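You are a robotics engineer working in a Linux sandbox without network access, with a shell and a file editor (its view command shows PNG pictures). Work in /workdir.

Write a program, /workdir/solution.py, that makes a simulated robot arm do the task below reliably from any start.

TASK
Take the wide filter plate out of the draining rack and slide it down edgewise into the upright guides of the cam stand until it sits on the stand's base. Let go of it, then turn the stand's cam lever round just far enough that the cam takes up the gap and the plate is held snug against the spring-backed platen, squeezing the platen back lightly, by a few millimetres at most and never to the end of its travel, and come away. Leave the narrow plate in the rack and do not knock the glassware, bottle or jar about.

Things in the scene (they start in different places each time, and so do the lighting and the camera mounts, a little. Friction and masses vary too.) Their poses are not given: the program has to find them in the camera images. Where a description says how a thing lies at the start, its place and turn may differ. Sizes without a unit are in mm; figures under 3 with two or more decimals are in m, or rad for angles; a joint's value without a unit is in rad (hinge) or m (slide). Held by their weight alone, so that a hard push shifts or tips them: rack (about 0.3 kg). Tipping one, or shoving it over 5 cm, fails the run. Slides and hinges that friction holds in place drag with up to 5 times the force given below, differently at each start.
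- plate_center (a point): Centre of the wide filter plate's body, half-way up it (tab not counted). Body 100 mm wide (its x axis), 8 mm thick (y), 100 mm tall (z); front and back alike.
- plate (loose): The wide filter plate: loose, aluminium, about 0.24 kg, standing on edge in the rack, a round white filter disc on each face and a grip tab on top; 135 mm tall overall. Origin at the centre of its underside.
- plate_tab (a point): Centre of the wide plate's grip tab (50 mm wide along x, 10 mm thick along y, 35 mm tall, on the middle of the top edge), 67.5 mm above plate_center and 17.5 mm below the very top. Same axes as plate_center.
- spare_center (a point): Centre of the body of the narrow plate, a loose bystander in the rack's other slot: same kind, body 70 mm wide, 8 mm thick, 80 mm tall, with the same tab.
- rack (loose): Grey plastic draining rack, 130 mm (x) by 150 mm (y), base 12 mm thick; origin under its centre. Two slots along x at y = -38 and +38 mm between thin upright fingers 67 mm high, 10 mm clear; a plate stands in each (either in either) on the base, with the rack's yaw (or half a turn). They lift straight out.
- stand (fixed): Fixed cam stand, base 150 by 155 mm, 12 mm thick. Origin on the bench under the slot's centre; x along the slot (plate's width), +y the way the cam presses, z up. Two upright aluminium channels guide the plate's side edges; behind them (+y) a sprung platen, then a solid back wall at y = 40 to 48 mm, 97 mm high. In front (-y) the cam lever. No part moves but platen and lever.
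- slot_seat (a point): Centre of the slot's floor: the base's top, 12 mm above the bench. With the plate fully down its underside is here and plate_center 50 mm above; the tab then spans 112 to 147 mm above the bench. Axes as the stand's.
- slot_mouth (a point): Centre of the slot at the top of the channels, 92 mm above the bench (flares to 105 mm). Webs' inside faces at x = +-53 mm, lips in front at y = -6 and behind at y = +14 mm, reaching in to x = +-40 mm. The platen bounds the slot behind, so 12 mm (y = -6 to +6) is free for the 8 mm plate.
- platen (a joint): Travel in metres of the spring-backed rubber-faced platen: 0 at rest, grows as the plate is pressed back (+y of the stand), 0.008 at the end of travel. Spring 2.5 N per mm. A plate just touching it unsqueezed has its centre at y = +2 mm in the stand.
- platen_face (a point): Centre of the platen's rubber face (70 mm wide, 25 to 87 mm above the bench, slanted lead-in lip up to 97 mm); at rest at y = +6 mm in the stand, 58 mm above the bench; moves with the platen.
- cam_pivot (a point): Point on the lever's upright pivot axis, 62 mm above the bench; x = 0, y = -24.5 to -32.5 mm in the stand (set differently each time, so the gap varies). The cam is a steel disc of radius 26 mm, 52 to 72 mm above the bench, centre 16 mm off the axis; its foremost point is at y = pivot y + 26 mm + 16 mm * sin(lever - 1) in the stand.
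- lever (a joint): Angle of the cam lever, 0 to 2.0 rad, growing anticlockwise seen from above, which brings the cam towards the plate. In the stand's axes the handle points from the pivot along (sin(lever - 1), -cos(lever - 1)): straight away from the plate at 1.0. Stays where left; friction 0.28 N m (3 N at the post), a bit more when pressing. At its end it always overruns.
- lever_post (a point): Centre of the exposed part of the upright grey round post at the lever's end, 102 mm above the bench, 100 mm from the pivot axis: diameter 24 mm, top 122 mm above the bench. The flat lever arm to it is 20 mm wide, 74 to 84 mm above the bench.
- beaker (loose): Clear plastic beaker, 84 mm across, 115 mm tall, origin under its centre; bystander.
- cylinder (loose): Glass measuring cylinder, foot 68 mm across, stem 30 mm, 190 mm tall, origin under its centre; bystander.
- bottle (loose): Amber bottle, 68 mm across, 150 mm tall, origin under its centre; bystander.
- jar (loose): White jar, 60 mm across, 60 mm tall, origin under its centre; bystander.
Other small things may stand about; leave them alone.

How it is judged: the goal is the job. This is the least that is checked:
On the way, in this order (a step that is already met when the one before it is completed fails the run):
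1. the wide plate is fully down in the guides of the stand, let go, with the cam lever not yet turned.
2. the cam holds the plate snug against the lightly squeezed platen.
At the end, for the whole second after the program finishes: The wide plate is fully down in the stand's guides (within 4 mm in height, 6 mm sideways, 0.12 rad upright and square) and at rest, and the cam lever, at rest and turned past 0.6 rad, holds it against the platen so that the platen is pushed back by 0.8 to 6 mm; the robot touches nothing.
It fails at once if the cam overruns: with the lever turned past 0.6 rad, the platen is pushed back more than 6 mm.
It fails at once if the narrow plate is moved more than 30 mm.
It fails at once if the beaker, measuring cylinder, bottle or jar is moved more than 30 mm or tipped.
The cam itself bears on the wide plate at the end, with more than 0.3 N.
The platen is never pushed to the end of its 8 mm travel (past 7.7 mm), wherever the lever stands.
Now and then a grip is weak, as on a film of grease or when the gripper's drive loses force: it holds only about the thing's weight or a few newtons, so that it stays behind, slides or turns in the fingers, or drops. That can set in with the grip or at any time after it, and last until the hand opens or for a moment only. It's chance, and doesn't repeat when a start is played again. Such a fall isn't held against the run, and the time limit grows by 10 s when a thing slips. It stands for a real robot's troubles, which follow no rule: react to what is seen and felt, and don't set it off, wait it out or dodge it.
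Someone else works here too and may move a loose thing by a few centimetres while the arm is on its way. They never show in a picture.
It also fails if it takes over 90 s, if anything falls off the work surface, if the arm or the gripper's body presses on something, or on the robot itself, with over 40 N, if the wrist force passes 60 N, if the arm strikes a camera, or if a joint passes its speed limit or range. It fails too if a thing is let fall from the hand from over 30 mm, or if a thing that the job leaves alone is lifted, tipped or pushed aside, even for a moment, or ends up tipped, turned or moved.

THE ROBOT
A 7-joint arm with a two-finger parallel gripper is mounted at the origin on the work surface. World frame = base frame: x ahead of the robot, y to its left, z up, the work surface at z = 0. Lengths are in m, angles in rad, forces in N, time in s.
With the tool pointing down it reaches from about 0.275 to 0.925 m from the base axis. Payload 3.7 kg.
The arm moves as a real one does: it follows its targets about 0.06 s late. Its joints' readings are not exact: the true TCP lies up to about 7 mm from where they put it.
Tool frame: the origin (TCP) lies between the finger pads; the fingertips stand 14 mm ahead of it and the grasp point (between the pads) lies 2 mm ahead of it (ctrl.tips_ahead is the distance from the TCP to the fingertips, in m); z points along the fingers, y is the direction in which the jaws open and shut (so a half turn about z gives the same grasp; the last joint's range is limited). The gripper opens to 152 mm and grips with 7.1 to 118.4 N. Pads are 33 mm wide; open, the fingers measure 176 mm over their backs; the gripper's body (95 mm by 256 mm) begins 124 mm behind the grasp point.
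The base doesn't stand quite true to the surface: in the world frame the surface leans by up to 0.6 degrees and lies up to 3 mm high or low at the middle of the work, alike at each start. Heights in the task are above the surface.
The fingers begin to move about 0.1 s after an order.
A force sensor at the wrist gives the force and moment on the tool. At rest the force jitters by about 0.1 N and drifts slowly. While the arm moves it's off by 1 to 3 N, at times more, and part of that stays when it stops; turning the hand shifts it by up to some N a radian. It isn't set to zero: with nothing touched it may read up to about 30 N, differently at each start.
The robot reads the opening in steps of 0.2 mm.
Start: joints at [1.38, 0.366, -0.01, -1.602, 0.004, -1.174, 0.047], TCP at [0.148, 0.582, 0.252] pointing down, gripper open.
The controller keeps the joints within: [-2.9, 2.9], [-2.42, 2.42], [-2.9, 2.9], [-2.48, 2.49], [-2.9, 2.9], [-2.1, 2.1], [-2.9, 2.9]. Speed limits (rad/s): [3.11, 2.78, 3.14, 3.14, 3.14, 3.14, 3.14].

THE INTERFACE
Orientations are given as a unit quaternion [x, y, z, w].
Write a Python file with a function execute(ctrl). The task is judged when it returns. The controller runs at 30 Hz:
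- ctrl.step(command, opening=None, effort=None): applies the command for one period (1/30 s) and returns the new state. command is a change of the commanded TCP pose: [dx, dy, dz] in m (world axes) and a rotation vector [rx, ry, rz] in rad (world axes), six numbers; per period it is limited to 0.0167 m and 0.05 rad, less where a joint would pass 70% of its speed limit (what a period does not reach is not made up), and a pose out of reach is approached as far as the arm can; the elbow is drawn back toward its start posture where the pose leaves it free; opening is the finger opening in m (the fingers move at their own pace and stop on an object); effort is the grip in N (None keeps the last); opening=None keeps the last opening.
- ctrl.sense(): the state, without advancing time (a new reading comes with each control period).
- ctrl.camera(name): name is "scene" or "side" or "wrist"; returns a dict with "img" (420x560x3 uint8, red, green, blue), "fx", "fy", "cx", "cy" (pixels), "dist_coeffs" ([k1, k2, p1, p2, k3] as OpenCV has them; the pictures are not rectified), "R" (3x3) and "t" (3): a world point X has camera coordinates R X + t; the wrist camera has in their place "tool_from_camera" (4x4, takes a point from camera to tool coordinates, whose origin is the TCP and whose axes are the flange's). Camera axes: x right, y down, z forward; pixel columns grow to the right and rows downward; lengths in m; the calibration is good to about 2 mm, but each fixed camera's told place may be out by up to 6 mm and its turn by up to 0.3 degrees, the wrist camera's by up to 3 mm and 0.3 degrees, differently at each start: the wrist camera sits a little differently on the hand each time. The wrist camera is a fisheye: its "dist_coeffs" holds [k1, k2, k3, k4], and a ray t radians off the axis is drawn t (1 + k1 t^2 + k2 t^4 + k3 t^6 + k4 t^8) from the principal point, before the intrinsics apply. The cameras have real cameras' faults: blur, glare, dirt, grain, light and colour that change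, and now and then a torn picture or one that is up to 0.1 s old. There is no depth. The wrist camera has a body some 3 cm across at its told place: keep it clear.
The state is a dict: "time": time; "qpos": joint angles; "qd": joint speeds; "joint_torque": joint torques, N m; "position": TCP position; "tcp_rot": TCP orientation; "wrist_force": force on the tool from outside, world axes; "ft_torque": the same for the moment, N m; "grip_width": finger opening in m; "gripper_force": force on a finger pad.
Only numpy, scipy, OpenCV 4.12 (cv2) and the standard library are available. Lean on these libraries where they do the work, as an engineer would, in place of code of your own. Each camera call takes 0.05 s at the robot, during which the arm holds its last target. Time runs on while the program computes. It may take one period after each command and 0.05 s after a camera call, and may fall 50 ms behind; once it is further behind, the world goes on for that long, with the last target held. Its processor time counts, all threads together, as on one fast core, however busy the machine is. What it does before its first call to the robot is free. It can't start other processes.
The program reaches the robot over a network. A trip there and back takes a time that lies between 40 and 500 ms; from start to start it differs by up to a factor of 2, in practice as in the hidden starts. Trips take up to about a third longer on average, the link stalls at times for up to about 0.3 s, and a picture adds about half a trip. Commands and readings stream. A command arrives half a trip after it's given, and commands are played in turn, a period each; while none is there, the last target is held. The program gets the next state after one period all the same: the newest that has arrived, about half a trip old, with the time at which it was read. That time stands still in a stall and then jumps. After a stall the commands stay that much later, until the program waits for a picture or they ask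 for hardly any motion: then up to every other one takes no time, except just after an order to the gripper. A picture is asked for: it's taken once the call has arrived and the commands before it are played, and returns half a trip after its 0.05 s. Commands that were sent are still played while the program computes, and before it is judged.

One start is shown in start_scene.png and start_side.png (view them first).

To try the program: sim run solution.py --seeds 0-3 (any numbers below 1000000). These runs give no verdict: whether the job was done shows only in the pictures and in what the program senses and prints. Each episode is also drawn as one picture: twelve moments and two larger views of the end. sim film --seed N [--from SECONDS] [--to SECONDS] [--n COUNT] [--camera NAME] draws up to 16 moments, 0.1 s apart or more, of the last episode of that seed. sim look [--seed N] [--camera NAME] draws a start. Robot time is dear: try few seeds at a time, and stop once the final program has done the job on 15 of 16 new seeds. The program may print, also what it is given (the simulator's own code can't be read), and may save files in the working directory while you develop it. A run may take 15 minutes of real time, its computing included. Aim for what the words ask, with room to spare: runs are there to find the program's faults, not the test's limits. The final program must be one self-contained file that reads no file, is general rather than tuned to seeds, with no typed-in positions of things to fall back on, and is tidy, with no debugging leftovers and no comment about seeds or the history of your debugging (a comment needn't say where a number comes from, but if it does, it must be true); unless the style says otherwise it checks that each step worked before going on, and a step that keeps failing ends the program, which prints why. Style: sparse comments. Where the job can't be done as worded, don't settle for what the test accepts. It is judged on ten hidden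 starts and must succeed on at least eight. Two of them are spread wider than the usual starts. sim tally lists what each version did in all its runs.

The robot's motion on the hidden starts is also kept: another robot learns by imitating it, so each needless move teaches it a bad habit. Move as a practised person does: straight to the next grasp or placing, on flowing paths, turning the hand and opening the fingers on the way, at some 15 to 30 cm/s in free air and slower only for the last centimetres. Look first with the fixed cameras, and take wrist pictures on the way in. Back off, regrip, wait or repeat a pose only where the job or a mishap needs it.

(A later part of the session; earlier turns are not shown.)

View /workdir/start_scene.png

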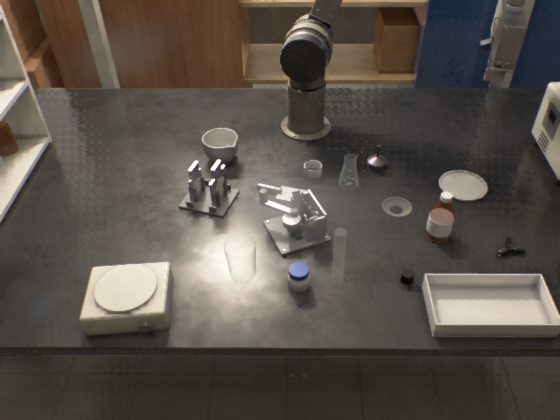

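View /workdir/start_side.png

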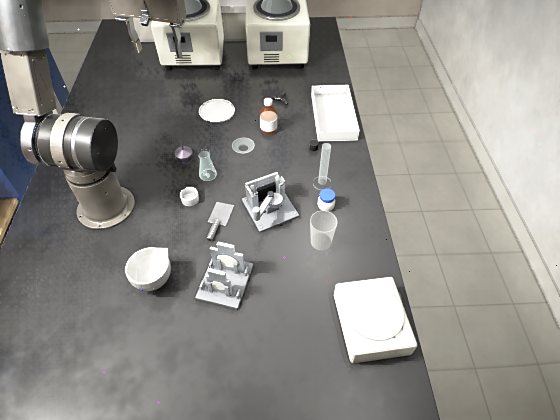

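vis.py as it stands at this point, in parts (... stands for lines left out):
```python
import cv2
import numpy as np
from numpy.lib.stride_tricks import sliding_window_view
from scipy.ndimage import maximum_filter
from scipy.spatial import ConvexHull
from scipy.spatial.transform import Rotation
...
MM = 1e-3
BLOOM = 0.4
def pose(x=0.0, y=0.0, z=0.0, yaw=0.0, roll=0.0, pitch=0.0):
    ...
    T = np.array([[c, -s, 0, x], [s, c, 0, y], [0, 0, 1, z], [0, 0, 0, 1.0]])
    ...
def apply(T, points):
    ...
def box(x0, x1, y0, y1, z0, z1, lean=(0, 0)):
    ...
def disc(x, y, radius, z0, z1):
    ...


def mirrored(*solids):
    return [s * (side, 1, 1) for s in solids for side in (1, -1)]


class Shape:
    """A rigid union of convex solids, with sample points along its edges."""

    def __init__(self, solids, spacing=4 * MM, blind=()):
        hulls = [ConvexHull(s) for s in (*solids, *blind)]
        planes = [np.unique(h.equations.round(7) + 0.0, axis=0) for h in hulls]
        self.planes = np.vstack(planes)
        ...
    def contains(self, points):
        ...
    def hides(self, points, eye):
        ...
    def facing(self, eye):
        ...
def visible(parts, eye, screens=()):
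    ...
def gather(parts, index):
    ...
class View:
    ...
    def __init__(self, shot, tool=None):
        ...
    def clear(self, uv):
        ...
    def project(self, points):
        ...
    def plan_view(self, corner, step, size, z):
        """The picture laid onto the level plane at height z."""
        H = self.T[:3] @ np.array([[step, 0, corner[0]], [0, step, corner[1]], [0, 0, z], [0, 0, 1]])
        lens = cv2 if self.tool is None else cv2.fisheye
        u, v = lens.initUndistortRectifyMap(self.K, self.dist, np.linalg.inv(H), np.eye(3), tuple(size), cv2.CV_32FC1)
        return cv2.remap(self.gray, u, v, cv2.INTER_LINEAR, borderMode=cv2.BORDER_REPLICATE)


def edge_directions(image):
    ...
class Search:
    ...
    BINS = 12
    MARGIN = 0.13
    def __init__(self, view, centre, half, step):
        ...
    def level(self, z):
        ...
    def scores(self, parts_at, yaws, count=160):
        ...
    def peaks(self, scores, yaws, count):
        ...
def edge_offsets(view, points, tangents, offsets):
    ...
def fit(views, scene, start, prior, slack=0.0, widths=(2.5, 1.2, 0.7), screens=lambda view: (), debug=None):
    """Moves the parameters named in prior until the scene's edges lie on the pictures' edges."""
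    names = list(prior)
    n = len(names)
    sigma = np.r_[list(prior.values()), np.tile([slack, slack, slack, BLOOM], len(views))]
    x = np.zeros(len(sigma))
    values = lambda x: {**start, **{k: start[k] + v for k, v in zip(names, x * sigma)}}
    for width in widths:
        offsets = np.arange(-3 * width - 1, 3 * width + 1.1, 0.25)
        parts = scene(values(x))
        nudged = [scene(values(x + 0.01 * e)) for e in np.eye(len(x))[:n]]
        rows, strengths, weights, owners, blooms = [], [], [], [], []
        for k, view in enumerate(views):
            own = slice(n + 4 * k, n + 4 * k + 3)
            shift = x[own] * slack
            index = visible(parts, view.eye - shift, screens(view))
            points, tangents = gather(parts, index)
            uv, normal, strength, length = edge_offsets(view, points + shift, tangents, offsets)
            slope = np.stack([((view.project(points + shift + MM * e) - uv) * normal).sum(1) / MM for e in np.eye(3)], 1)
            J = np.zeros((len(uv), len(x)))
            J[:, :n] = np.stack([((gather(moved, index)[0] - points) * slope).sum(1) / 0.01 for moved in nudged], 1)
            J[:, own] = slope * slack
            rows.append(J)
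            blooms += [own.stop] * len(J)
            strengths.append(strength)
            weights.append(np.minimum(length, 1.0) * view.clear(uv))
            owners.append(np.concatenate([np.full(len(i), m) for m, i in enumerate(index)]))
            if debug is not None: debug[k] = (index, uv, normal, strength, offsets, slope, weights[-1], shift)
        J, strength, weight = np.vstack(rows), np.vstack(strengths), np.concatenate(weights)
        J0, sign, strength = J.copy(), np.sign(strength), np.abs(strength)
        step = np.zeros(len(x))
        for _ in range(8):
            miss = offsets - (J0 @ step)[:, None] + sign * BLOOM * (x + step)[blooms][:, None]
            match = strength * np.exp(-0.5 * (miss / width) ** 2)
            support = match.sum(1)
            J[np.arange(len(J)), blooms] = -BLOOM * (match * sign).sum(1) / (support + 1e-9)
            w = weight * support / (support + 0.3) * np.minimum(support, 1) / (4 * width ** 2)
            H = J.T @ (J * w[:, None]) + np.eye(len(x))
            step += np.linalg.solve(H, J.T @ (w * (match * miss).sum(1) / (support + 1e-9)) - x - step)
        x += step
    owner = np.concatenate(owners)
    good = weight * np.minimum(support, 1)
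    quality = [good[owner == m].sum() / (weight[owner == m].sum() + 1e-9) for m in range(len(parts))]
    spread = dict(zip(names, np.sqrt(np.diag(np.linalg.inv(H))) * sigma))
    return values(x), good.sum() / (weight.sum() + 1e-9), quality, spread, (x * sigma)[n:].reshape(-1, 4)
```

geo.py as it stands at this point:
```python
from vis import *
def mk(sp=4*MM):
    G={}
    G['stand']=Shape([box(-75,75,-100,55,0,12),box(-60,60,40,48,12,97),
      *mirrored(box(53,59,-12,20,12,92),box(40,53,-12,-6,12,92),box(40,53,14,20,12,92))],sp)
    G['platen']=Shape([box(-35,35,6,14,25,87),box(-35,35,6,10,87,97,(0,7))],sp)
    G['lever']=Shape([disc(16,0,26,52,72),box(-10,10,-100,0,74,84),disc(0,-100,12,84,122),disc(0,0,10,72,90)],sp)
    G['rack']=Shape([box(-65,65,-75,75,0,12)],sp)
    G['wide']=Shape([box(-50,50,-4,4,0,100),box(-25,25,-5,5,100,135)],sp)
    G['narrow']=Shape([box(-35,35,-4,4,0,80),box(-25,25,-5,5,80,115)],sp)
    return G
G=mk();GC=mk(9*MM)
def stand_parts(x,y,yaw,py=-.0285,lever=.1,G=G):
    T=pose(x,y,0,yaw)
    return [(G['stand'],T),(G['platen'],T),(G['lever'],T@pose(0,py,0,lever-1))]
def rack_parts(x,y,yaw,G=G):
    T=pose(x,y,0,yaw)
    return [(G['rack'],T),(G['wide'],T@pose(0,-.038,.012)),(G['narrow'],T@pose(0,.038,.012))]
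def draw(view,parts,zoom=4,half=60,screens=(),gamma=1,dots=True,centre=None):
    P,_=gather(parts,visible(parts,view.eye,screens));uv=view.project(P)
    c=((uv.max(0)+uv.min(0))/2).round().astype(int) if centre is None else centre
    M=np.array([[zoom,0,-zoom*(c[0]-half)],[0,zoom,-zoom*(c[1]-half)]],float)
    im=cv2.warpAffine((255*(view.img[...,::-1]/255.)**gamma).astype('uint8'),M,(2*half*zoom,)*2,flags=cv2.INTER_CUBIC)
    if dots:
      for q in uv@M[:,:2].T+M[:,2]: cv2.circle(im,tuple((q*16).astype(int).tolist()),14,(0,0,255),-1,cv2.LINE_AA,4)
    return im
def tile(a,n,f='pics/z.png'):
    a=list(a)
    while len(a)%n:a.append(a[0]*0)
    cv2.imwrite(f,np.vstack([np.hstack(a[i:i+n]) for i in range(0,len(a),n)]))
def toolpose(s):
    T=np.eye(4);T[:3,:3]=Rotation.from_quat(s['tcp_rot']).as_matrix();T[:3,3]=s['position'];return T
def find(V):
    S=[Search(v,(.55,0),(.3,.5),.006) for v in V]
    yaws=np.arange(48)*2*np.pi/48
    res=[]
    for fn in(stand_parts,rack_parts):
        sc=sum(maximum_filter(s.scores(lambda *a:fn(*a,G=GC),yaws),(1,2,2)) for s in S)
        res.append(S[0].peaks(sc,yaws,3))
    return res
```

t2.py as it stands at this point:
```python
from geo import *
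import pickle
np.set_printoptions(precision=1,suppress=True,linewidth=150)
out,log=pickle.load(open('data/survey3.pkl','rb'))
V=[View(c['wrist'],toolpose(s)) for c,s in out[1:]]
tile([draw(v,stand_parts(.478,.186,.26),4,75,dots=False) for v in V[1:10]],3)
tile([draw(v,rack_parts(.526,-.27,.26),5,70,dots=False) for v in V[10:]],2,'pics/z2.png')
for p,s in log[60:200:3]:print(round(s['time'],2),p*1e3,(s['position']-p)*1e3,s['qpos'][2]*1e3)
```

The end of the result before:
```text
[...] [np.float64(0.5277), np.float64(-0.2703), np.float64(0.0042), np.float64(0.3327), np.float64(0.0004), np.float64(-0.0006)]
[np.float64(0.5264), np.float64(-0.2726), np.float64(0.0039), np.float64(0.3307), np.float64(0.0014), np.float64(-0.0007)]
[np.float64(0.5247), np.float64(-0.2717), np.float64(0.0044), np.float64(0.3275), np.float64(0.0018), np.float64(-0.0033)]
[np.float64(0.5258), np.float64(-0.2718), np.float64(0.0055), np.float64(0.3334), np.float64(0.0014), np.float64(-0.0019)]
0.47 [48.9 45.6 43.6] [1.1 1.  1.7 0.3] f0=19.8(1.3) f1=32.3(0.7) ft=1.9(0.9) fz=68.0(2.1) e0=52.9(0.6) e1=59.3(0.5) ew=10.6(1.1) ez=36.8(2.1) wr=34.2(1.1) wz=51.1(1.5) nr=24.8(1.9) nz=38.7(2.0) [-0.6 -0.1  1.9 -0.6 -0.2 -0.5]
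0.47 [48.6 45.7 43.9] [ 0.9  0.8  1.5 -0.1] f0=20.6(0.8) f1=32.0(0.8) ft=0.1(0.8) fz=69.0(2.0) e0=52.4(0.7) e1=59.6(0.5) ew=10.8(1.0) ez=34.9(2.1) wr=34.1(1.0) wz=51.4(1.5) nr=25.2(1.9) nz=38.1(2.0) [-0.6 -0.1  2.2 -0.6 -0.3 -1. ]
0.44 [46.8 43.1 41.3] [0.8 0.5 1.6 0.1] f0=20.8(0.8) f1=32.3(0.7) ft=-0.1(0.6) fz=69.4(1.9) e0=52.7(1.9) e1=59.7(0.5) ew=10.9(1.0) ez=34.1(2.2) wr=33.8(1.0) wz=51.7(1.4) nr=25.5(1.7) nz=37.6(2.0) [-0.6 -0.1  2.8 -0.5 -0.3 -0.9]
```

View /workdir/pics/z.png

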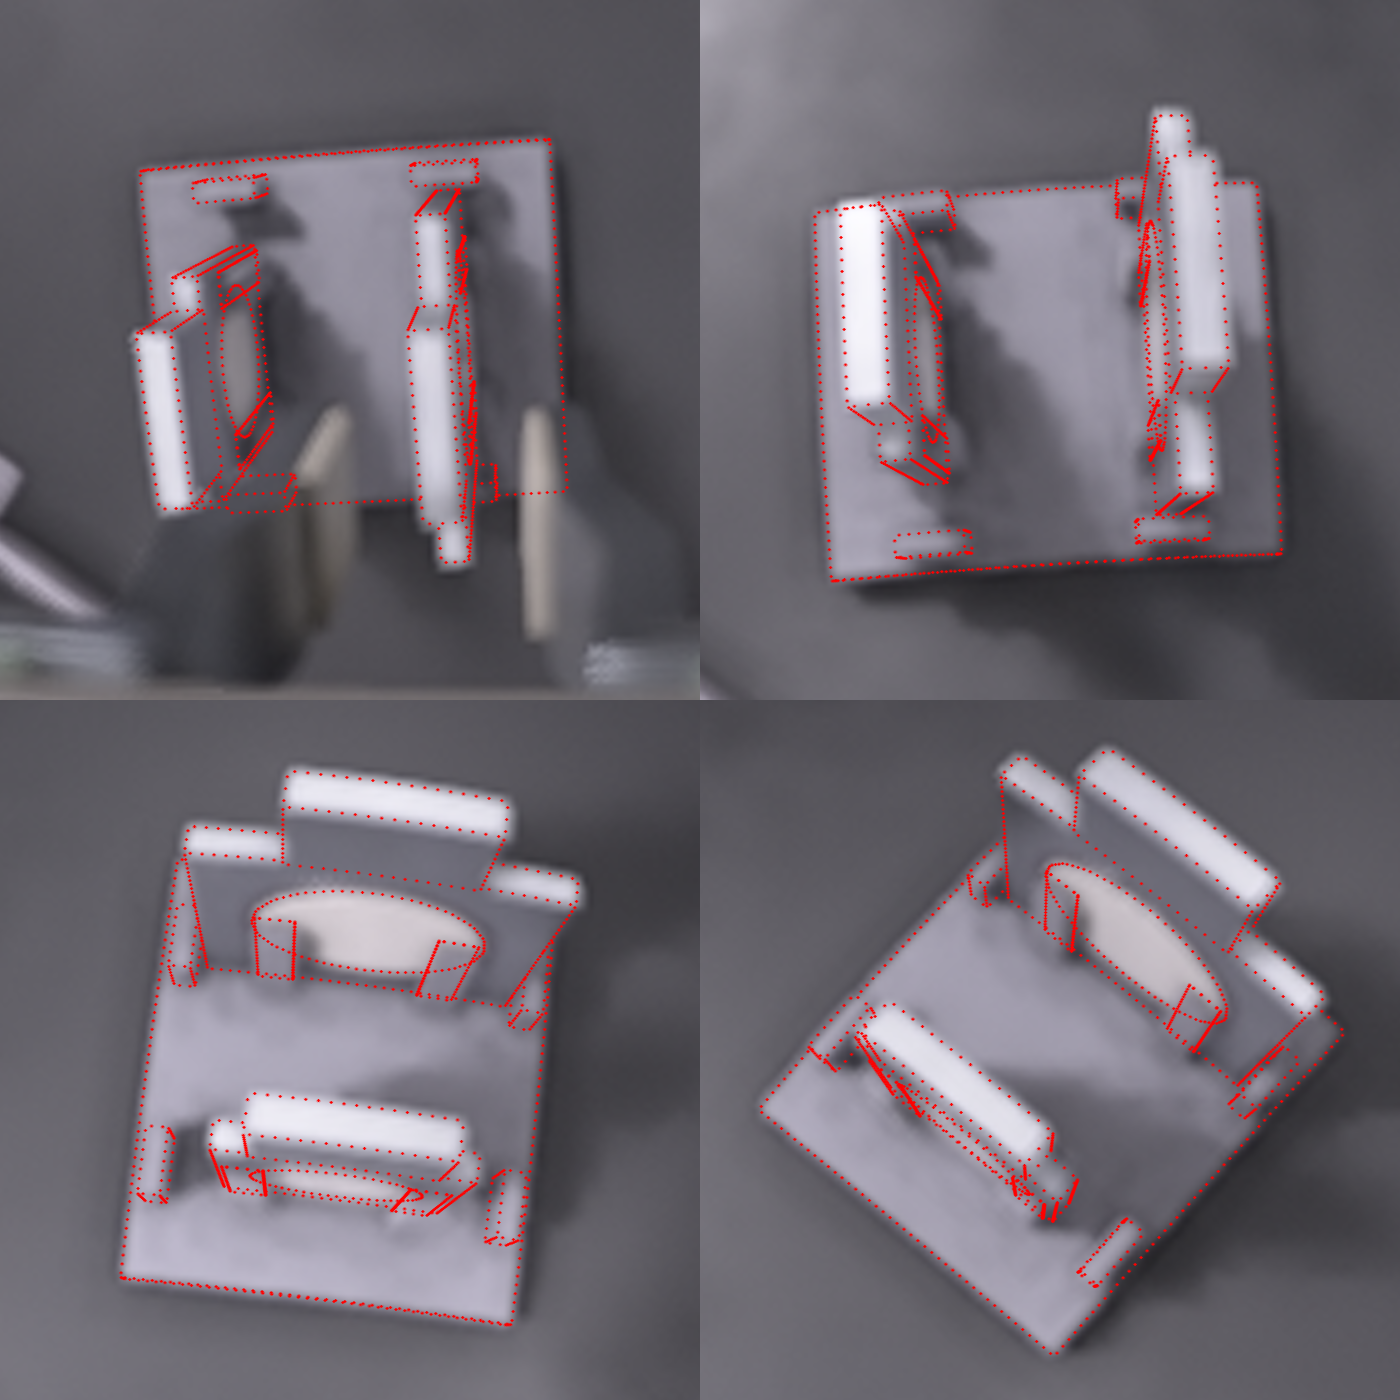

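```bash
cd /workdir; cat > solution.py <<'E'
"""Moves the wide filter plate from the rack into the cam stand and clamps it lightly."""
from collections import namedtuple

import cv2
import numpy as np
from numpy.lib.stride_tricks import sliding_window_view
from scipy.ndimage import convolve1d, maximum_filter
from scipy.spatial import ConvexHull
from scipy.spatial.transform import Rotation

cv2.setNumThreads(1)

MM = 1e-3
RATE = 30
FAST = 0.28
TURN_RATE = 1.0
OPEN = 46 * MM
GRIP_HEIGHT = 116 * MM      # TCP above the plate's underside
POST_HEIGHT = 106 * MM
BASE = 12 * MM
TALLEST = 190 * MM
SQUEEZE = 3 * MM
BLOOM = 0.4                 # pixels by which bright areas may swell
FLIP = np.diag([1.0, -1.0, -1.0, 1.0])


class Failure(Exception):
    """The job cannot go on."""


class Mishap(Exception):
    """A step went wrong and may be tried again."""


# ---------------------------------------------------------------- geometry

def pose(x=0.0, y=0.0, z=0.0, yaw=0.0, roll=0.0, pitch=0.0):
    c, s = np.cos(yaw), np.sin(yaw)
    T = np.array([[c, -s, 0, x], [s, c, 0, y], [0, 0, 1, z], [0, 0, 0, 1.0]])
    if roll or pitch:
        T[:3, :3] = T[:3, :3] @ cv2.Rodrigues(np.array([roll, pitch, 0.0]))[0]
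    return T


def apply(T, points):
    return np.asarray(points) @ T[:3, :3].T + T[:3, 3]


def heading(T):
    return np.arctan2(T[1, 0], T[0, 0])


def nearest(angle, to, period=2 * np.pi):
    return angle + period * round((to - angle) / period)


def box(x0, x1, y0, y1, z0, z1, lean=(0, 0)):
    return MM * np.array([(x + k * lean[0], y + k * lean[1], z)
                          for x in (x0, x1) for y in (y0, y1) for k, z in enumerate((z0, z1))])


def disc(x, y, radius, z0, z1):
    rim = 1.008 * radius * np.exp(2j * np.pi * np.arange(20) / 20)
    return MM * np.array([(x + r.real, y + r.imag, z) for r in rim for z in (z0, z1)])


def mirrored(*solids):
    return [solid * (side, 1, 1) for solid in solids for side in (1, -1)]


class Shape:
    """A rigid union of convex solids, with sample points along its edges."""

    def __init__(self, *solids, spacing=4 * MM):
        hulls = [ConvexHull(solid) for solid in solids]
        planes = [np.unique(hull.equations.round(7) + 0.0, axis=0) for hull in hulls]
        self.planes = np.vstack(planes)
        self.first = np.cumsum([0] + [len(p) for p in planes[:-1]])
        rows = []
        for hull in hulls:
            for i, near in enumerate(hull.neighbors):
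                for j in near[near > i]:
                    n1, n2 = hull.equations[[i, j], :3]
                    if n1 @ n2 < 0.999:
                        a, b = hull.points[np.intersect1d(hull.simplices[i], hull.simplices[j])]
                        length = np.linalg.norm(b - a)
                        count = max(1, round(length / spacing))
                        rows += [(a + (b - a) * (m + 0.5) / count, (b - a) / length, n1, n2) for m in range(count)]
        points, tangents, n1, n2 = np.array(rows).transpose(1, 0, 2)
        sharp = (n1 * n2).sum(1) < 0.9
        # Seams between flush solids are not edges.
        filled = sum(self.contains(points + 0.3 * MM * side) for side in (n1 - n2, n2 - n1, n1 + n2))
        keep = (filled % 2 == 0) | ~sharp
        self.points, self.tangents, self.n1, self.n2, self.sharp = (a[keep] for a in (points, tangents, n1, n2, sharp))

    def contains(self, points):
        depth = points @ self.planes[:, :3].T + self.planes[:, 3]
        return (np.maximum.reduceat(depth, self.first, axis=1) < 0).any(1)

    def hides(self, points, eye):
        start = (self.planes[:, :3] @ points.T + self.planes[:, 3:] + 0.2 * MM).astype(np.float32)
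        rate = (self.planes[:, :3] @ eye + self.planes[:, 3]).astype(np.float32)[:, None] - start
        cross = -start / np.where(rate == 0, np.float32(1e-9), rate)
        enter = np.maximum.reduceat(np.where(rate < 0, cross, 0), self.first)
        leave = np.minimum.reduceat(np.where(rate >= 0, cross, 1), self.first)
        return (enter < leave).any(0)

    def facing(self, eye):
        ray = eye - self.points
        a, b = (self.n1 * ray).sum(1) > 0, (self.n2 * ray).sum(1) > 0
        return np.flatnonzero(np.where(self.sharp, a | b, a ^ b))


def plate_shape(half_width, height, filter_radius):
    filter_disc = disc(0, height / 2, filter_radius, -4.4, 4.4)[:, [0, 2, 1]]
    return Shape(box(-half_width, half_width, -4, 4, 0, height), box(-25, 25, -5, 5, height, height + 35),
                 filter_disc, spacing=2.5 * MM)


WIDE = plate_shape(50, 100, 34)
NARROW = plate_shape(35, 80, 24)
RACK = Shape(box(-65, 65, -75, 75, 0, 12), *mirrored(box(53, 59, -49, -27, 12, 36), box(53, 59, 27, 49, 12, 36)))
STAND = Shape(box(-75, 75, -97.5, 57.5, 0, 12), box(-61, 61, 40, 48, 12, 97), *mirrored(
    box(53, 61, -12, 40, 12, 92), box(40, 53, -12, -6, 12, 92), box(40, 53, 14, 20, 12, 92),
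    box(53, 58, -9, 15, 92, 105, (6, 0)), box(40, 56, -11, -6, 92, 103, (0, -5)), box(40, 56, 14, 19, 92, 103, (0, 5))))
PLATEN = Shape(box(-35, 35, 6, 14, 25, 87), box(-35, 35, 6, 7, 87, 97, (0, 3.5)))
BLOCK = Shape(box(-23.5, 23.5, -20, 20, 12, 48))
LEVER = Shape(disc(16, 0, 26, 52, 72), box(-10, 10, -100, 0, 74, 84), disc(0, -100, 12, 74, 122),
              disc(0, 0, 10.5, 72, 92), spacing=3 * MM)
FINGER = Shape(np.vstack([box(-19, 19, -1, 13, -15, 0), box(-19, 19, -1, 26, 45, 46)]), box(-22, 22, -1, 30, 45, 125))
PALM = Shape(box(-49, 49, -130, 130, 118, 190))


def frame(p):
    return pose(p["x"], p["y"], p["z"], p["yaw"], p["roll"], p["pitch"])


def placed(x, y, yaw):
    return dict(x=x, y=y, z=0.0, yaw=yaw, roll=0.0, pitch=0.0)


def racked_plate(p):
    return frame(p) @ pose(p["along"], -38 * MM, BASE, 0, p["lean"])


def rack_scene(p):
    return [(RACK, frame(p)), (WIDE, racked_plate(p)), (NARROW, frame(p) @ pose(p["spare"], 38 * MM, BASE))]


def lever_frame(p):
    return frame(p) @ pose(0, p["pivot"], 0, p["lever"] - 1)


def squeeze(p):
    """How far the cam reaches past the face of a plate that just touches the platen."""
    return p["pivot"] + 28 * MM + 16 * MM * np.sin(p["lever"] - 1)


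def stand_scene(p):
    T = frame(p)
    return [(STAND, T), (PLATEN, T @ pose(0, p["platen"])), (BLOCK, T @ pose(0, p["pivot"])), (LEVER, lever_frame(p))]


def slotted_plate(p):
    # Placed by its top, which is what the wrist camera sees best.
    return (frame(p) @ pose(p["along"], p["across"], BASE + GRIP_HEIGHT + p["rise"], p["skew"], p["lean"])
            @ pose(z=-GRIP_HEIGHT))


def loaded_scene(p):
    return stand_scene(p) + [(WIDE, slotted_plate(p))]


def held_plate(p):
    """The plate in the hand's frame, which is the tool's with z turned up."""
    return pose(p["grip_x"], p["grip_y"], p["grip_z"], p["grip_yaw"], 0, p["grip_pitch"]) @ pose(z=-GRIP_HEIGHT)


# ---------------------------------------------------------------- vision

class View:
    """One calibrated picture; a wrist picture also needs the hand's pose and opening."""

    def __init__(self, shot, hand=None, opening=None):
        self.K = np.array([[shot["fx"], 0, shot["cx"]], [0, shot["fy"], shot["cy"]], [0, 0, 1]])
        self.dist = np.asarray(shot["dist_coeffs"], float)
        self.hand = hand
        if hand is None:
            self.lens, self.screens = cv2, []
            self.T = np.vstack([np.c_[shot["R"], shot["t"]], [0, 0, 0, 1]])
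        else:
            self.lens = cv2.fisheye
            self.screens = [(PALM, hand)] + [(FINGER, hand @ pose(yaw=a) @ pose(y=opening / 2)) for a in (0, np.pi)]
            self.T = np.linalg.inv(hand @ FLIP @ shot["tool_from_camera"])
        self.eye = np.linalg.inv(self.T)[:3, 3]
        self.gray = cv2.GaussianBlur(shot["img"].astype(np.float32) @ np.full(3, 1 / 3, np.float32), (0, 0), 0.6)
        self.gradient = np.dstack([cv2.Scharr(self.gray, -1, 1, 0), cv2.Scharr(self.gray, -1, 0, 1)]) / 32
        self.noise = 1.0 + 2 * np.median(np.abs(self.gradient[60:260:2, 140:420:2]))

    def project(self, points):
        local = apply(self.T, points).reshape(-1, 1, 3)
        return self.lens.projectPoints(local, np.zeros(3), np.zeros(3), self.K, self.dist)[0].reshape(-1, 2)

    def plan(self, corner, step, size, z):
        """The picture laid onto the level plane at height z."""
        H = self.T[:3] @ np.array([[step, 0, corner[0]], [0, step, corner[1]], [0, 0, z], [0, 0, 1]])
        u, v = self.lens.initUndistortRectifyMap(self.K, self.dist, np.linalg.inv(H), np.eye(3), tuple(size), cv2.CV_32FC1)
        return cv2.remap(self.gray, u, v, cv2.INTER_LINEAR, borderMode=cv2.BORDER_REPLICATE)

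    def visible(self, parts):
        """For each (shape, pose), the indices of the edge samples in sight."""
        blockers = [(shape, np.linalg.inv(T)) for shape, T in parts + self.screens]
        index = [shape.facing(apply(inverse, self.eye)) for shape, inverse in blockers[:len(parts)]]
        points = gather(parts, index)[0]
        hidden = np.any([shape.hides(apply(inverse, points), apply(inverse, self.eye)) for shape, inverse in blockers], 0)
        return [i[~h] for i, h in zip(index, np.split(hidden, np.cumsum([len(i) for i in index])))]

    def edges_near(self, points, tangents, offsets):
        """Signed edge strengths along each sample's normal, its pixels per metre of shift, and its weight."""
        nudges = np.array([0 * points, tangents, *(np.broadcast_to(e, points.shape) for e in np.eye(3))])
        uv, ahead, *shifted = self.project((points + MM * nudges).reshape(-1, 3)).reshape(5, -1, 2)
        length = np.linalg.norm(ahead - uv, axis=1) + 1e-9
        along = (ahead - uv) / length[:, None]
        normal = along[:, ::-1] * (1, -1)
        slope = ((shifted - uv) * normal).sum(2).T / MM
        grid = uv[:, None] + offsets[:, None] * normal[:, None]
        gradient = sum(cv2.remap(self.gradient, (grid + k * along[:, None]).astype(np.float32), None, cv2.INTER_CUBIC)
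                       for k in (-1, 0, 1)) / 3
        rise = np.einsum("nkc,nc->nk", gradient, normal.astype(np.float32))
        power = rise ** 2
        aligned = power / (np.einsum("nkc,nkc->nk", gradient, gradient) + 1e-6)
        strength = power / (power + self.noise ** 2 + 0.15 * power.max(1, keepdims=True)) * aligned ** 4
        strength[:, 1:-1] *= (power[:, 1:-1] > power[:, :-2]) & (power[:, 1:-1] >= power[:, 2:])
        strength[:, [0, -1]] = 0
        inside = np.all((uv > 3) & (uv < np.array(self.gray.shape[::-1]) - 4), axis=1)
        return strength * np.sign(rise), slope, np.minimum(length, 1) * inside


def gather(parts, index):
    points = np.vstack([apply(T, shape.points[i]) for (shape, T), i in zip(parts, index)])
    tangents = np.vstack([shape.tangents[i] @ T[:3, :3].T for (shape, T), i in zip(parts, index)])
    return points, tangents


class Search:
    """Scores every place and yaw of a standing thing against the level edges in some pictures."""
    BINS = 12
    RADIUS = 0.135
    SAMPLES = 200

    def __init__(self, views, centre, half, step):
        self.views, self.centre, self.step = views, np.asarray(centre), step
        self.half = np.round(np.asarray(half) / step).astype(int)
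        self.pad = round(self.RADIUS / step)
        self.levels = {}

    def level(self, view, z):
        if (view, z) not in self.levels:
            reach = self.half + self.pad
            image = view.plan(self.centre - reach * self.step, self.step / 2, 4 * reach + 2, z * MM)
            gx, gy = cv2.Sobel(image, -1, 1, 0), cv2.Sobel(image, -1, 0, 1)
            energy = gx * gx + gy * gy
            scale = energy + 0.2 * cv2.blur(energy, (11, 11)) + 4 * np.median(energy[::3, ::3]) + 30
            field = [cv2.GaussianBlur(g / scale, (0, 0), 0.8)[::2, ::2] for g in (gx * gx - gy * gy, 2 * gx * gy)]
            turn = np.arange(self.BINS, dtype=np.float32) * 2 * np.pi / self.BINS
            maps = np.tensordot(50 * np.c_[np.cos(turn), np.sin(turn)], field, 1).astype(np.int16)
            self.levels[view, z] = sliding_window_view(maps, tuple(2 * self.half[::-1] + 1), axis=(1, 2))
        return self.levels[view, z]

    def score(self, view, parts):
        points, tangents = gather(parts, view.visible(parts))
        chosen = np.flatnonzero((np.abs(tangents[:, 2]) < 0.05) & (points[:, 2] > 7 * MM))
        chosen = chosen[np.linspace(0, len(chosen) - 1, min(self.SAMPLES, len(chosen))).astype(int)]
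        cells = (np.round((points[chosen, :2] - self.centre) / self.step).astype(int) + self.pad).clip(0, 2 * self.pad)
        bins = np.round((np.arctan2(tangents[chosen, 1], tangents[chosen, 0]) / np.pi + 0.5) * self.BINS) % self.BINS
        heights = np.round((points[chosen, 2] - BASE) / (5 * MM)) * 5 + 12
        total = np.zeros(2 * self.half[::-1] + 1, np.int16)
        for z, b, (i, j) in zip(heights.tolist(), bins.astype(int).tolist(), cells.tolist()):
            total += self.level(view, z)[b, j, i]
        return total / np.float32(50 * max(len(chosen), 1))

    def best(self, scene, start, yaws):
        x, y = self.centre
        scenes = [scene({**start, **placed(x, y, yaw)}) for yaw in yaws]
        scores = np.array([[self.score(view, parts) for parts in scenes] for view in self.views])
        if len(self.views) > 1:
            scores = maximum_filter(scores, (1, 1, 2, 2))
        scores = scores.mean(0)
        k, j, i = np.unravel_index(scores.argmax(), scores.shape)
        x, y = self.centre + ((i, j) - self.half) * self.step
        return {**start, "x": x, "y": y, "yaw": yaws[k]}, scores.max()


Fit = namedtuple("Fit", "values match spread")


def fit(views, scene, start, prior, slack=0.0, widths=(2.5, 1.3, 0.7)):
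    """Moves the parameters named in prior until the scene's edges lie on the pictures' edges.

    Each picture also gets a shift of about slack and a bloom. match is each part's share of edges found.
    """
    n = len(prior)
    sigma = np.r_[list(prior.values()), np.tile([slack, slack, slack, BLOOM], len(views))]

    def values(x):
        return {**start, **{name: start[name] + change for name, change in zip(prior, x * sigma)}}

    x = np.zeros(len(sigma))
    for width in widths:
        offsets = np.arange(-3 * width - 1, 3 * width + 1.1, 0.25)
        parts = scene(values(x))
        nudged = [scene(values(x + 0.01 * e)) for e in np.eye(len(x))[:n]]
        columns = []
        for k, view in enumerate(views):
            own = slice(n + 4 * k, n + 4 * k + 3)
            index = view.visible(parts)
            points, tangents = gather(parts, index)
            if not len(points):
                return Fit(start, np.zeros(len(parts)), prior)
            strength, slope, weight = view.edges_near(points + x[own] * slack, tangents, offsets)
            J = np.zeros((len(points), len(x)))
            J[:, :n] = np.stack([((gather(moved, index)[0] - points) * slope).sum(1) / 0.01 for moved in nudged], 1)
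            J[:, own] = slope * slack
            owner = np.repeat(np.arange(len(parts)), [len(i) for i in index])
            columns.append((J, strength, weight, owner, np.full(len(points), own.stop)))
        J, strength, weight, owner, bloom = (np.concatenate(c) for c in zip(*columns))
        sample, at = np.nonzero(np.abs(strength) > 0.02)
        found = strength[sample, at]
        J = J[sample]
        J[np.arange(len(J)), bloom[sample]] = -BLOOM * np.sign(found)
        seen = offsets[at] + BLOOM * np.sign(found) * x[bloom[sample]]
        step = np.zeros(len(x))
        for _ in range(10):
            likely = np.abs(found) * np.exp(-0.5 * ((seen - J @ step) / width) ** 2)
            support = np.bincount(sample, likely, len(weight))
            w = likely * (weight * np.minimum(support, 1) / (support + 0.3))[sample] / (2 * width) ** 2
            H = J.T @ (J * w[:, None]) + np.eye(len(x))
            step = np.linalg.solve(H, J.T @ (w * seen) - x)
        x += step
    match = np.bincount(owner, weight * np.minimum(support, 1), len(parts)) / (np.bincount(owner, weight, len(parts)) + 1)
    return Fit(values(x), match, dict(zip(prior, np.sqrt(np.diag(np.linalg.inv(H))) * sigma)))


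PLACE = dict(x=5 * MM, y=5 * MM, z=4 * MM, yaw=0.05, roll=0.006, pitch=0.006)


def find_things(views):
    """The rack and the stand, from the fixed cameras."""
    search = Search(views, (0.55, 0.0), (0.33, 0.57), 6 * MM)
    yaws = np.linspace(-np.pi, np.pi, 48, endpoint=False)
    rack, rack_score = search.best(rack_scene, dict(along=0.0, lean=0.0, spare=0.0), yaws)
    stand, stand_score = search.best(stand_scene, dict(pivot=-28.5 * MM, lever=0.15, platen=0.0), yaws)
    if min(rack_score, stand_score) < 0.2:
        return None
    place = dict(x=8 * MM, y=8 * MM, yaw=0.08)
    racks = [fit(views, rack_scene, {**placed(rack["x"], rack["y"], rack["yaw"] + turn), "along": 0.0, "lean": 0.0, "spare": 0.0},
                 {**place, "spare": 5 * MM}, 4 * MM, (1.5, 0.7)) for turn in (0, np.pi)]
    rack = max(racks, key=lambda f: f.match[1:].sum())
    stand = fit(views, stand_scene, {**placed(0, 0, 0), **stand}, {**place, "lever": 0.2}, 4 * MM)
    print("fixed", rack_score, stand_score, [f.match for f in racks], stand.match)
    return rack.values, stand.values


def find_near(view, scene, guess, reach, turn):
    search = Search([view], (guess["x"], guess["y"]), (reach, reach), 3 * MM)
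    return search.best(scene, guess, guess["yaw"] + np.arange(-turn, turn + 0.01, 0.06))


# ---------------------------------------------------------------- motion

class Arm:
    """Keeps the commanded hand pose as (x, y, z, yaw, roll, pitch) and streams smooth paths."""

    def __init__(self, ctrl):
        self.ctrl = ctrl
        self.state = ctrl.sense()
        self.sent = self.hand
        self.q = np.r_[self.sent[:3, 3], heading(self.sent), 0.0, 0.0]
        self.opening = self.effort = None
        self.zero = np.array(self.state["wrist_force"])

    @property
    def hand(self):
        T = np.eye(4)
        T[:3, :3], T[:3, 3] = Rotation.from_quat(self.state["tcp_rot"]).as_matrix(), self.state["position"]
        return T @ FLIP

    @property
    def force(self):
        return self.state["wrist_force"] - self.zero

    @property
    def width(self):
        return self.state["grip_width"]

    def tare(self):
        self.zero = np.array(self.state["wrist_force"])

    def step(self, q):
        T = pose(*q)
        turn = Rotation.from_matrix(T[:3, :3] @ self.sent[:3, :3].T).as_rotvec()
        self.state = self.ctrl.step(np.r_[T[:3, 3] - self.sent[:3, 3], turn], self.opening, self.effort)
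        self.q, self.sent = np.array(q), T

    def hold(self, seconds, until=lambda: False):
        for _ in range(round(seconds * RATE)):
            self.step(self.q)
            if until():
                return True
        return False

    def move(self, *legs, until=lambda: False, give=None, blend=0.5):
        """Follows (pose, speed) legs with rounded corners; True if until stopped it.

        give returns a velocity by which the path yields to contact.
        """
        knots = np.array([self.q] + [np.pad(q, (0, 6 - len(q))) for q, _ in legs])
        spans = np.diff(knots, axis=0)
        times = np.maximum(np.linalg.norm(spans[:, :3], axis=1) / [speed for _, speed in legs],
                           np.linalg.norm(spans[:, 3:], axis=1) / TURN_RATE)
        times = np.r_[0, np.cumsum(times + 1e-6)]
        half = round(blend * RATE / 2)
        clock = np.arange(1 - half, np.ceil(times[-1] * RATE) + half + 1) / RATE
        window = np.hanning(2 * half + 3)[1:-1] ** 0.7
        path = convolve1d([np.interp(clock, times, k) for k in knots.T], window / window.sum(), mode="nearest").T
        offset = np.zeros(6)
        for q in path:
            if give:
                offset[:3] += give() / RATE
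            self.step(q + offset)
            if until():
                return True
        return False

    def look(self):
        self.hold(0.1)
        shot = self.ctrl.camera("wrist")
        self.state = self.ctrl.sense()
        print("look", self.state["time"], (self.hand[:3, 3] - self.q[:3]) * 1e3, (heading(self.hand) - self.q[3]) * 1e3)
        return View(shot, self.hand, self.width)

    def grip(self, effort):
        """Closes the fingers and returns the width at which they stop."""
        self.opening, self.effort = 0.0, effort
        self.hold(2.0, lambda: self.state["gripper_force"] > 0.6 * effort or self.width < 2 * MM)
        return self.width

    def release(self):
        start = self.width
        self.opening = OPEN
        self.hold(1.5, lambda: self.width > min(start + 2 * MM, OPEN - MM))


def over(T, z, yaw):
    return np.r_[T[:2, 3], T[2, 3] + z, yaw]


def wrist_limited(q):
    azimuth = np.arctan2(q[1], q[0])
    return np.r_[q[:3], np.clip(q[3], azimuth - 2.6, azimuth + 2.6)]


def deadband(value, band):
    return value - np.clip(value, -band, band)


# ---------------------------------------------------------------- the job

def show(name, f):
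    print(name, " ".join(f"{k}={f.values[k]*1e3:.1f}({f.spread[k]*1e3:.1f})" for k in f.spread), f.match.round(2))


class Job:
    def __init__(self, ctrl):
        self.ctrl = ctrl
        self.arm = Arm(ctrl)

    def run(self):
        self.survey()
        self.approach_rack()
        self.pick()
        self.carry()
        self.insert()
        self.approach_lever()
        self.clamp()

    def survey(self):
        for _ in range(3):
            found = find_things([View(self.ctrl.camera(name)) for name in ("scene", "side")])
            if found:
                self.rack, self.stand = found
                self.stand["yaw"] = nearest(self.stand["yaw"], np.arctan2(self.stand["y"], self.stand["x"]) - 1)
                return
        raise Failure("the fixed cameras do not show both the rack and the stand")

    def rack_pose(self, height):
        plate = racked_plate(self.rack)
        return over(plate @ pose(z=GRIP_HEIGHT), height, nearest(heading(plate), self.stand["yaw"] / 2, np.pi))

    def approach_rack(self):
        arm = self.arm
        goal = self.rack_pose(65 * MM)
        arm.opening = OPEN
        middle = (arm.q[:4] + goal) / 2
        middle[:2] *= max(1, 0.38 / np.hypot(*middle[:2]))
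        middle[2] = arm.q[2]
        near = goal + (middle - goal) * 0.06 / np.linalg.norm((middle - goal)[:3])
        near[2] = TALLEST + 0.035
        arm.move((middle, FAST), (near, FAST), (goal, 0.18), blend=0.7)
        view = arm.look()
        guess, score = find_near(view, rack_scene, self.rack, 0.07, 0.3)
        found = fit([view], rack_scene, guess, {**PLACE, "along": 2 * MM, "lean": 0.01, "spare": 6 * MM})
        print("near", score, [round((found.values[k] - self.rack[k]) * 1e3, 1) for k in ("x", "y", "yaw")])
        show("rack", found)
        self.rack = found.values

    def pick(self):
        arm = self.arm
        arm.tare()
        arm.move((self.rack_pose(48 * MM), 0.12), (self.rack_pose(0), 0.09), until=lambda: arm.force[2] > 10, blend=0.4)
        print("grip", arm.grip(45), arm.state["time"], arm.force)

    def slot_pose(self, height):
        return over(frame(self.stand), BASE + GRIP_HEIGHT + height, self.stand["yaw"])

    def carry(self):
        arm = self.arm
        start, goal = arm.q[:4], self.slot_pose(125 * MM)
        clear = start + (0, 0, 0.075, 0)
        high = TALLEST + GRIP_HEIGHT + 0.01
        distance = np.linalg.norm((goal - start)[:2])
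        leave, arrive = (start + (goal - start) * share for share in (0.04 / distance, 1 - 0.05 / distance))
        leave[2] = arrive[2] = high
        arm.move((start + (0, 0, 0.02, 0), 0.1), (clear + (0, 0, 0.03, 0), 0.2), (leave, FAST), (arrive, FAST), (goal, 0.18),
                 until=lambda: arm.width < 6 * MM, blend=0.6)

    def insert(self):
        arm = self.arm
        view = arm.look()
        grip = dict(grip_x=0.0, grip_y=0.0, grip_z=0.0, grip_yaw=0.0, grip_pitch=0.0)
        screens = view.screens
        view.screens = screens + [(WIDE, view.hand @ held_plate(grip))]
        guess, score = find_near(view, stand_scene, self.stand, 0.025, 0.06)
        view.screens = screens
        found = fit([view], lambda p: stand_scene(p) + [(WIDE, view.hand @ held_plate(p))], {**guess, **grip},
                    {**PLACE, "pivot": 3 * MM, "lever": 0.1, "grip_x": 2 * MM, "grip_y": 2 * MM, "grip_z": 2 * MM,
                     "grip_yaw": 0.01, "grip_pitch": 0.01})
        print("near", score, [round((found.values[k] - self.stand[k]) * 1e3, 1) for k in ("x", "y", "yaw")])
        show("hover", found)
        self.stand = p = found.values
        shift = pose(yaw=p["yaw"])[:3, :3] @ (p["grip_x"], p["grip_y"], p["grip_z"])

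        def at(height):
            return self.slot_pose(height) - np.r_[shift, p["grip_yaw"]]

        arm.tare()
        seat = at(0)[2]

        def stopped():
            return arm.force[2] > (6 if arm.state["position"][2] < seat + 6 * MM else 15)

        arm.move((at(0.103), 0.09), (at(0.072), 0.04), (at(0.008), 0.08), (at(-0.008), 0.015), until=stopped, blend=0.4,
                 give=lambda: np.r_[deadband(arm.force[:2], 3.0), 0] * 0.4 * MM)
        print("seat", arm.state["time"], (arm.state["position"] - at(0)[:3]) * 1e3, (arm.q[:3] - at(0)[:3]) * 1e3, arm.force)
        arm.move((np.r_[arm.q[:2], arm.state["position"][2], arm.q[3]], 0.05), blend=0.1)
        arm.release()

    def post_pose(self, lever, height=0.0):
        p = {**self.stand, "lever": lever}
        post = lever_frame(p) @ pose(0, -0.1, POST_HEIGHT, np.pi / 2) @ pose(0, -p["grip_y"])
        return wrist_limited(over(post, height, p["yaw"] + lever - 1 + np.pi / 2))

    def approach_lever(self):
        arm = self.arm
        goal = self.post_pose(self.stand["lever"], 45 * MM)
        up = arm.q[:4] + (0, 0, 0.045, 0)
        side = up + 0.7 * (goal - up)
        side[2] = up[2]
        arm.move((up, 0.15), (side, 0.2), (goal, 0.15), blend=0.4)
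        view = arm.look()
        guess = {**self.stand, "along": 0.0, "across": 0.0, "rise": 0.0, "lean": 0.0, "skew": 0.0}
        found = fit([view], loaded_scene, guess, {**PLACE, "pivot": 3 * MM, "lever": 0.05, "along": 2 * MM, "across": 3 * MM,
                                                  "rise": 4 * MM, "lean": 0.02, "skew": 0.02, "platen": 1 * MM})
        show("loaded", found)
        self.stand = found.values

    def turn_to(self, lever):
        now = self.stand["lever"]
        angles = np.linspace(now, lever, 16)[1:]
        self.arm.move(*[(self.post_pose(a), 0.09 if abs(lever - a) > 0.15 else 0.04) for a in angles], blend=0.4)

    def clamp(self):
        arm, p = self.arm, self.stand
        arm.tare()
        arm.move((self.post_pose(p["lever"], 33 * MM), 0.12), (self.post_pose(p["lever"]), 0.09), until=lambda: arm.force[2] > 10, blend=0.4)
        print("grip", arm.grip(25), arm.state["time"], arm.force)
        lever = 1 + np.arcsin((SQUEEZE - 28 * MM - p["pivot"]) / (16 * MM))
        self.turn_to(lever)
        view = arm.look()
        guess = {**p, "lever": lever, "platen": SQUEEZE, "across": 2 * MM + SQUEEZE, "lean": 0.0, "skew": 0.0, "rise": 0.0}
        found = fit([view], loaded_scene, guess, {**PLACE, "pivot": 2 * MM, "lever": 0.05, "along": 2 * MM, "across": 3 * MM,
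                                                  "platen": 3 * MM})
        show("clamped", found)
        print("aim", lever, "squeeze", squeeze(found.values) * 1e3, arm.force)
        arm.release()
        arm.move((arm.q + (0, 0, 0.1, 0, 0, 0), 0.2), blend=0.4)


def execute(ctrl):
    try:
        Job(ctrl).run()
    except Failure as reason:
        print("Stopped:", reason)
E
cat > tail.py <<'E'


import pickle as _pk
np.set_printoptions(precision=2, suppress=True, linewidth=170)
_run = execute
_REC = dict(steps=[], shots=[], fits=[])
_fit0 = fit
_View0 = View.__init__
def _vi(self, shot, hand=None, opening=None):
    _View0(self, shot, hand, opening); self.k = len(_REC['shots']); _REC['shots'].append((shot, hand, opening))
View.__init__ = _vi
def fit(views, scene, start, prior, *a, **k):
    f = _fit0(views, scene, start, prior, *a, **k)
    names = {id(v): n for n, v in globals().items() if isinstance(v, Shape)}
    _REC['fits'].append(dict(views=[v.k for v in views], start=start, prior=prior, values=f.values, match=f.match, parts=[(names[id(s)], T) for s, T in scene(f.values)]))
    return f
_step0 = Arm.step
def _st(self, q):
    _step0(self, q); _REC['steps'].append((self.q.copy(), self.opening, self.zero.copy(), self.state))
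Arm.step = _st
def execute(ctrl):
    try: _run(ctrl)
    finally:
        k = '%05d' % (abs(_REC['shots'][0][0]['t'][0]) * 1e7 % 1e5)
        _pk.dump(_REC, open(f'data/r_{k}.pkl', 'wb')); print('saved', k)
E
cat > rv.py <<'E'
import sys,pickle,cv2,numpy as np
import solution as S
from solution import *
np.set_printoptions(precision=1,suppress=True,linewidth=170)
def load(k): return pickle.load(open(f'data/r_{k}.pkl','rb'))
def view(R,i):
    v=View(*R['shots'][i]);v.img=R['shots'][i][0]['img'];return v
def draw(view,parts,size=450,dots=True,gamma=1):
    uv=view.project(gather(parts,view.visible(parts))[0])
    c=(uv.max(0)+uv.min(0))/2;half=(uv.max(0)-uv.min(0)).max()/2+8;zoom=size/2/half
    M=np.array([[zoom,0,-zoom*(c[0]-half)],[0,zoom,-zoom*(c[1]-half)]],float)
    im=cv2.warpAffine((255*(view.img[...,::-1]/255.)**gamma).astype('uint8'),M,(size,)*2,flags=cv2.INTER_CUBIC)
    if dots:
      for q in uv@M[:,:2].T+M[:,2]: cv2.circle(im,tuple((q*16).astype(int).tolist()),8,(0,0,255),-1,cv2.LINE_AA,4)
    return im
def tile(a,n,f='pics/z.png'):
    a=list(a)
    while len(a)%n:a.append(a[0]*0)
    cv2.imwrite(f,np.vstack([np.hstack(a[i:i+n]) for i in range(0,len(a),n)]))
def plot(R,f='pics/z2.png',t0=0,t1=99):
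    st=[s for s in R['steps'] if t0<=s[3]['time']<=t1];t=np.array([s[3]['time'] for s in st])
    P=np.array([s[3]['position'] for s in st]);Q=np.array([s[0][:3] for s in st])
    rows=[('z mm cmd/meas',np.c_[Q[:,2],P[:,2]]*1e3),('err mm',np.clip((P-Q)*1e3,-10,10)),('force',np.array([s[3]['wrist_force']-s[2] for s in st])),('width, gripN',np.array([[min(s[3]['grip_width']*1e3,60),s[3]['gripper_force']] for s in st])),('speed',np.r_[0,np.linalg.norm(np.diff(Q,axis=0),axis=1)*3000][:,None])]
    W,H=1600,220;out=[]
    for n,y in rows:
        im=np.full((H,W,3),255,np.uint8);lo,hi=y.min()-.1,y.max()+.1
        X=lambda a:(a-t[0])/(t[-1]-t[0])*(W-1);Y=lambda a:H-8-(a-lo)/(hi-lo)*(H-16)
        for k in range(int(t[0])+1,int(t[-1])+1):cv2.line(im,(int(X(k)),0),(int(X(k)),H),(225,)*3);cv2.putText(im,str(k),(int(X(k)),H-3),0,.4,(0,0,0))
        cv2.line(im,(0,int(Y(0))),(W,int(Y(0))),(180,)*3)
        for c,col in zip(y.T,[(0,0,255),(0,160,0),(255,0,0)]):cv2.polylines(im,[np.c_[X(t),Y(c)].astype(np.int32)],False,col,1,cv2.LINE_AA)
        cv2.putText(im,f'{n} {lo:.1f}..{hi:.1f}',(3,14),0,.5,(0,0,0));out.append(im)
    cv2.imwrite(f,np.vstack(out))
if __name__=='__main__':
    ims=[]
    for k in sys.argv[1:]:
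        R=load(k);last={}
        for f in R['fits']:
            if R['shots'][f['views'][0]][1] is not None:last[f['views'][0]]=f
        a=[draw(view(R,i),[(getattr(S,n),T) for n,T in f['parts']]) for i,f in last.items()]
        while len(a)%4:a.append(a[0]*0)
        ims+=a
    tile(ims,4);plot(load(sys.argv[1]))
E
cat solution.py tail.py > dev.py; sim run dev.py --seeds 3
```

```text
seed 3: stopped at 15.51 s: the force at the wrist passed 60 N (15.51 s, 1.23 s of it while the program computed)
  peaks (forces smoothed over 0.04 s; joint_speed as a share of its limit): {'wrist_N': 61.3, 'joint_speed': 0.23}
  printed:
    fixed 0.3574 0.3627 [array([0.45, 0.44, 0.42]), array([0.44, 0.22, 0.31])] [0.43 0.52 0.24 0.44]
    look 6.3917 [ 1.51  0.9  -1.46] 1.1281653338220954
    near 0.55 [np.float64(2.3), np.float64(-0.4), np.float64(-3.6)]
    rack x=528.0(0.6) y=-269.4(0.5) z=2.0(2.3) yaw=332.4(8.7) roll=1.5(4.7) pitch=-0.6(5.6) along=-0.7(1.2) lean=7.4(5.8) spare=-1.3(1.3) [0.61 0.52 0.39]
    grip 0.009804 8.1333 [-0.65  0.93 11.74]
    look 12.15 [ 0.03 -0.64  0.65] -0.2985972042331142
    near 0.5755 [np.float64(1.5), np.float64(3.0), np.float64(-13.9)]
    hover x=474.8(0.6) y=188.0(0.6) z=1.7(2.7) yaw=194.3(9.5) roll=1.1(5.4) pitch=-2.1(5.3) pivot=-29.0(0.9) lever=260.8(24.4) grip_x=-0.2(1.0) grip_y=0.1(0.5) grip_z=0.1(2.0) grip_yaw=-1.2(9.6) grip_pitch=-0.9(9.1) [0.6  0.24 0.17 0.5  0.35]
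    seat 15.1667 [ 0.52  0.41 -0.54] [ 0.    0.   -5.91] [ 1.54  0.78 18.81]
    saved 94717
seed 3 drawn, picture: /workdir/pics/film_15_3.png
1 run
```

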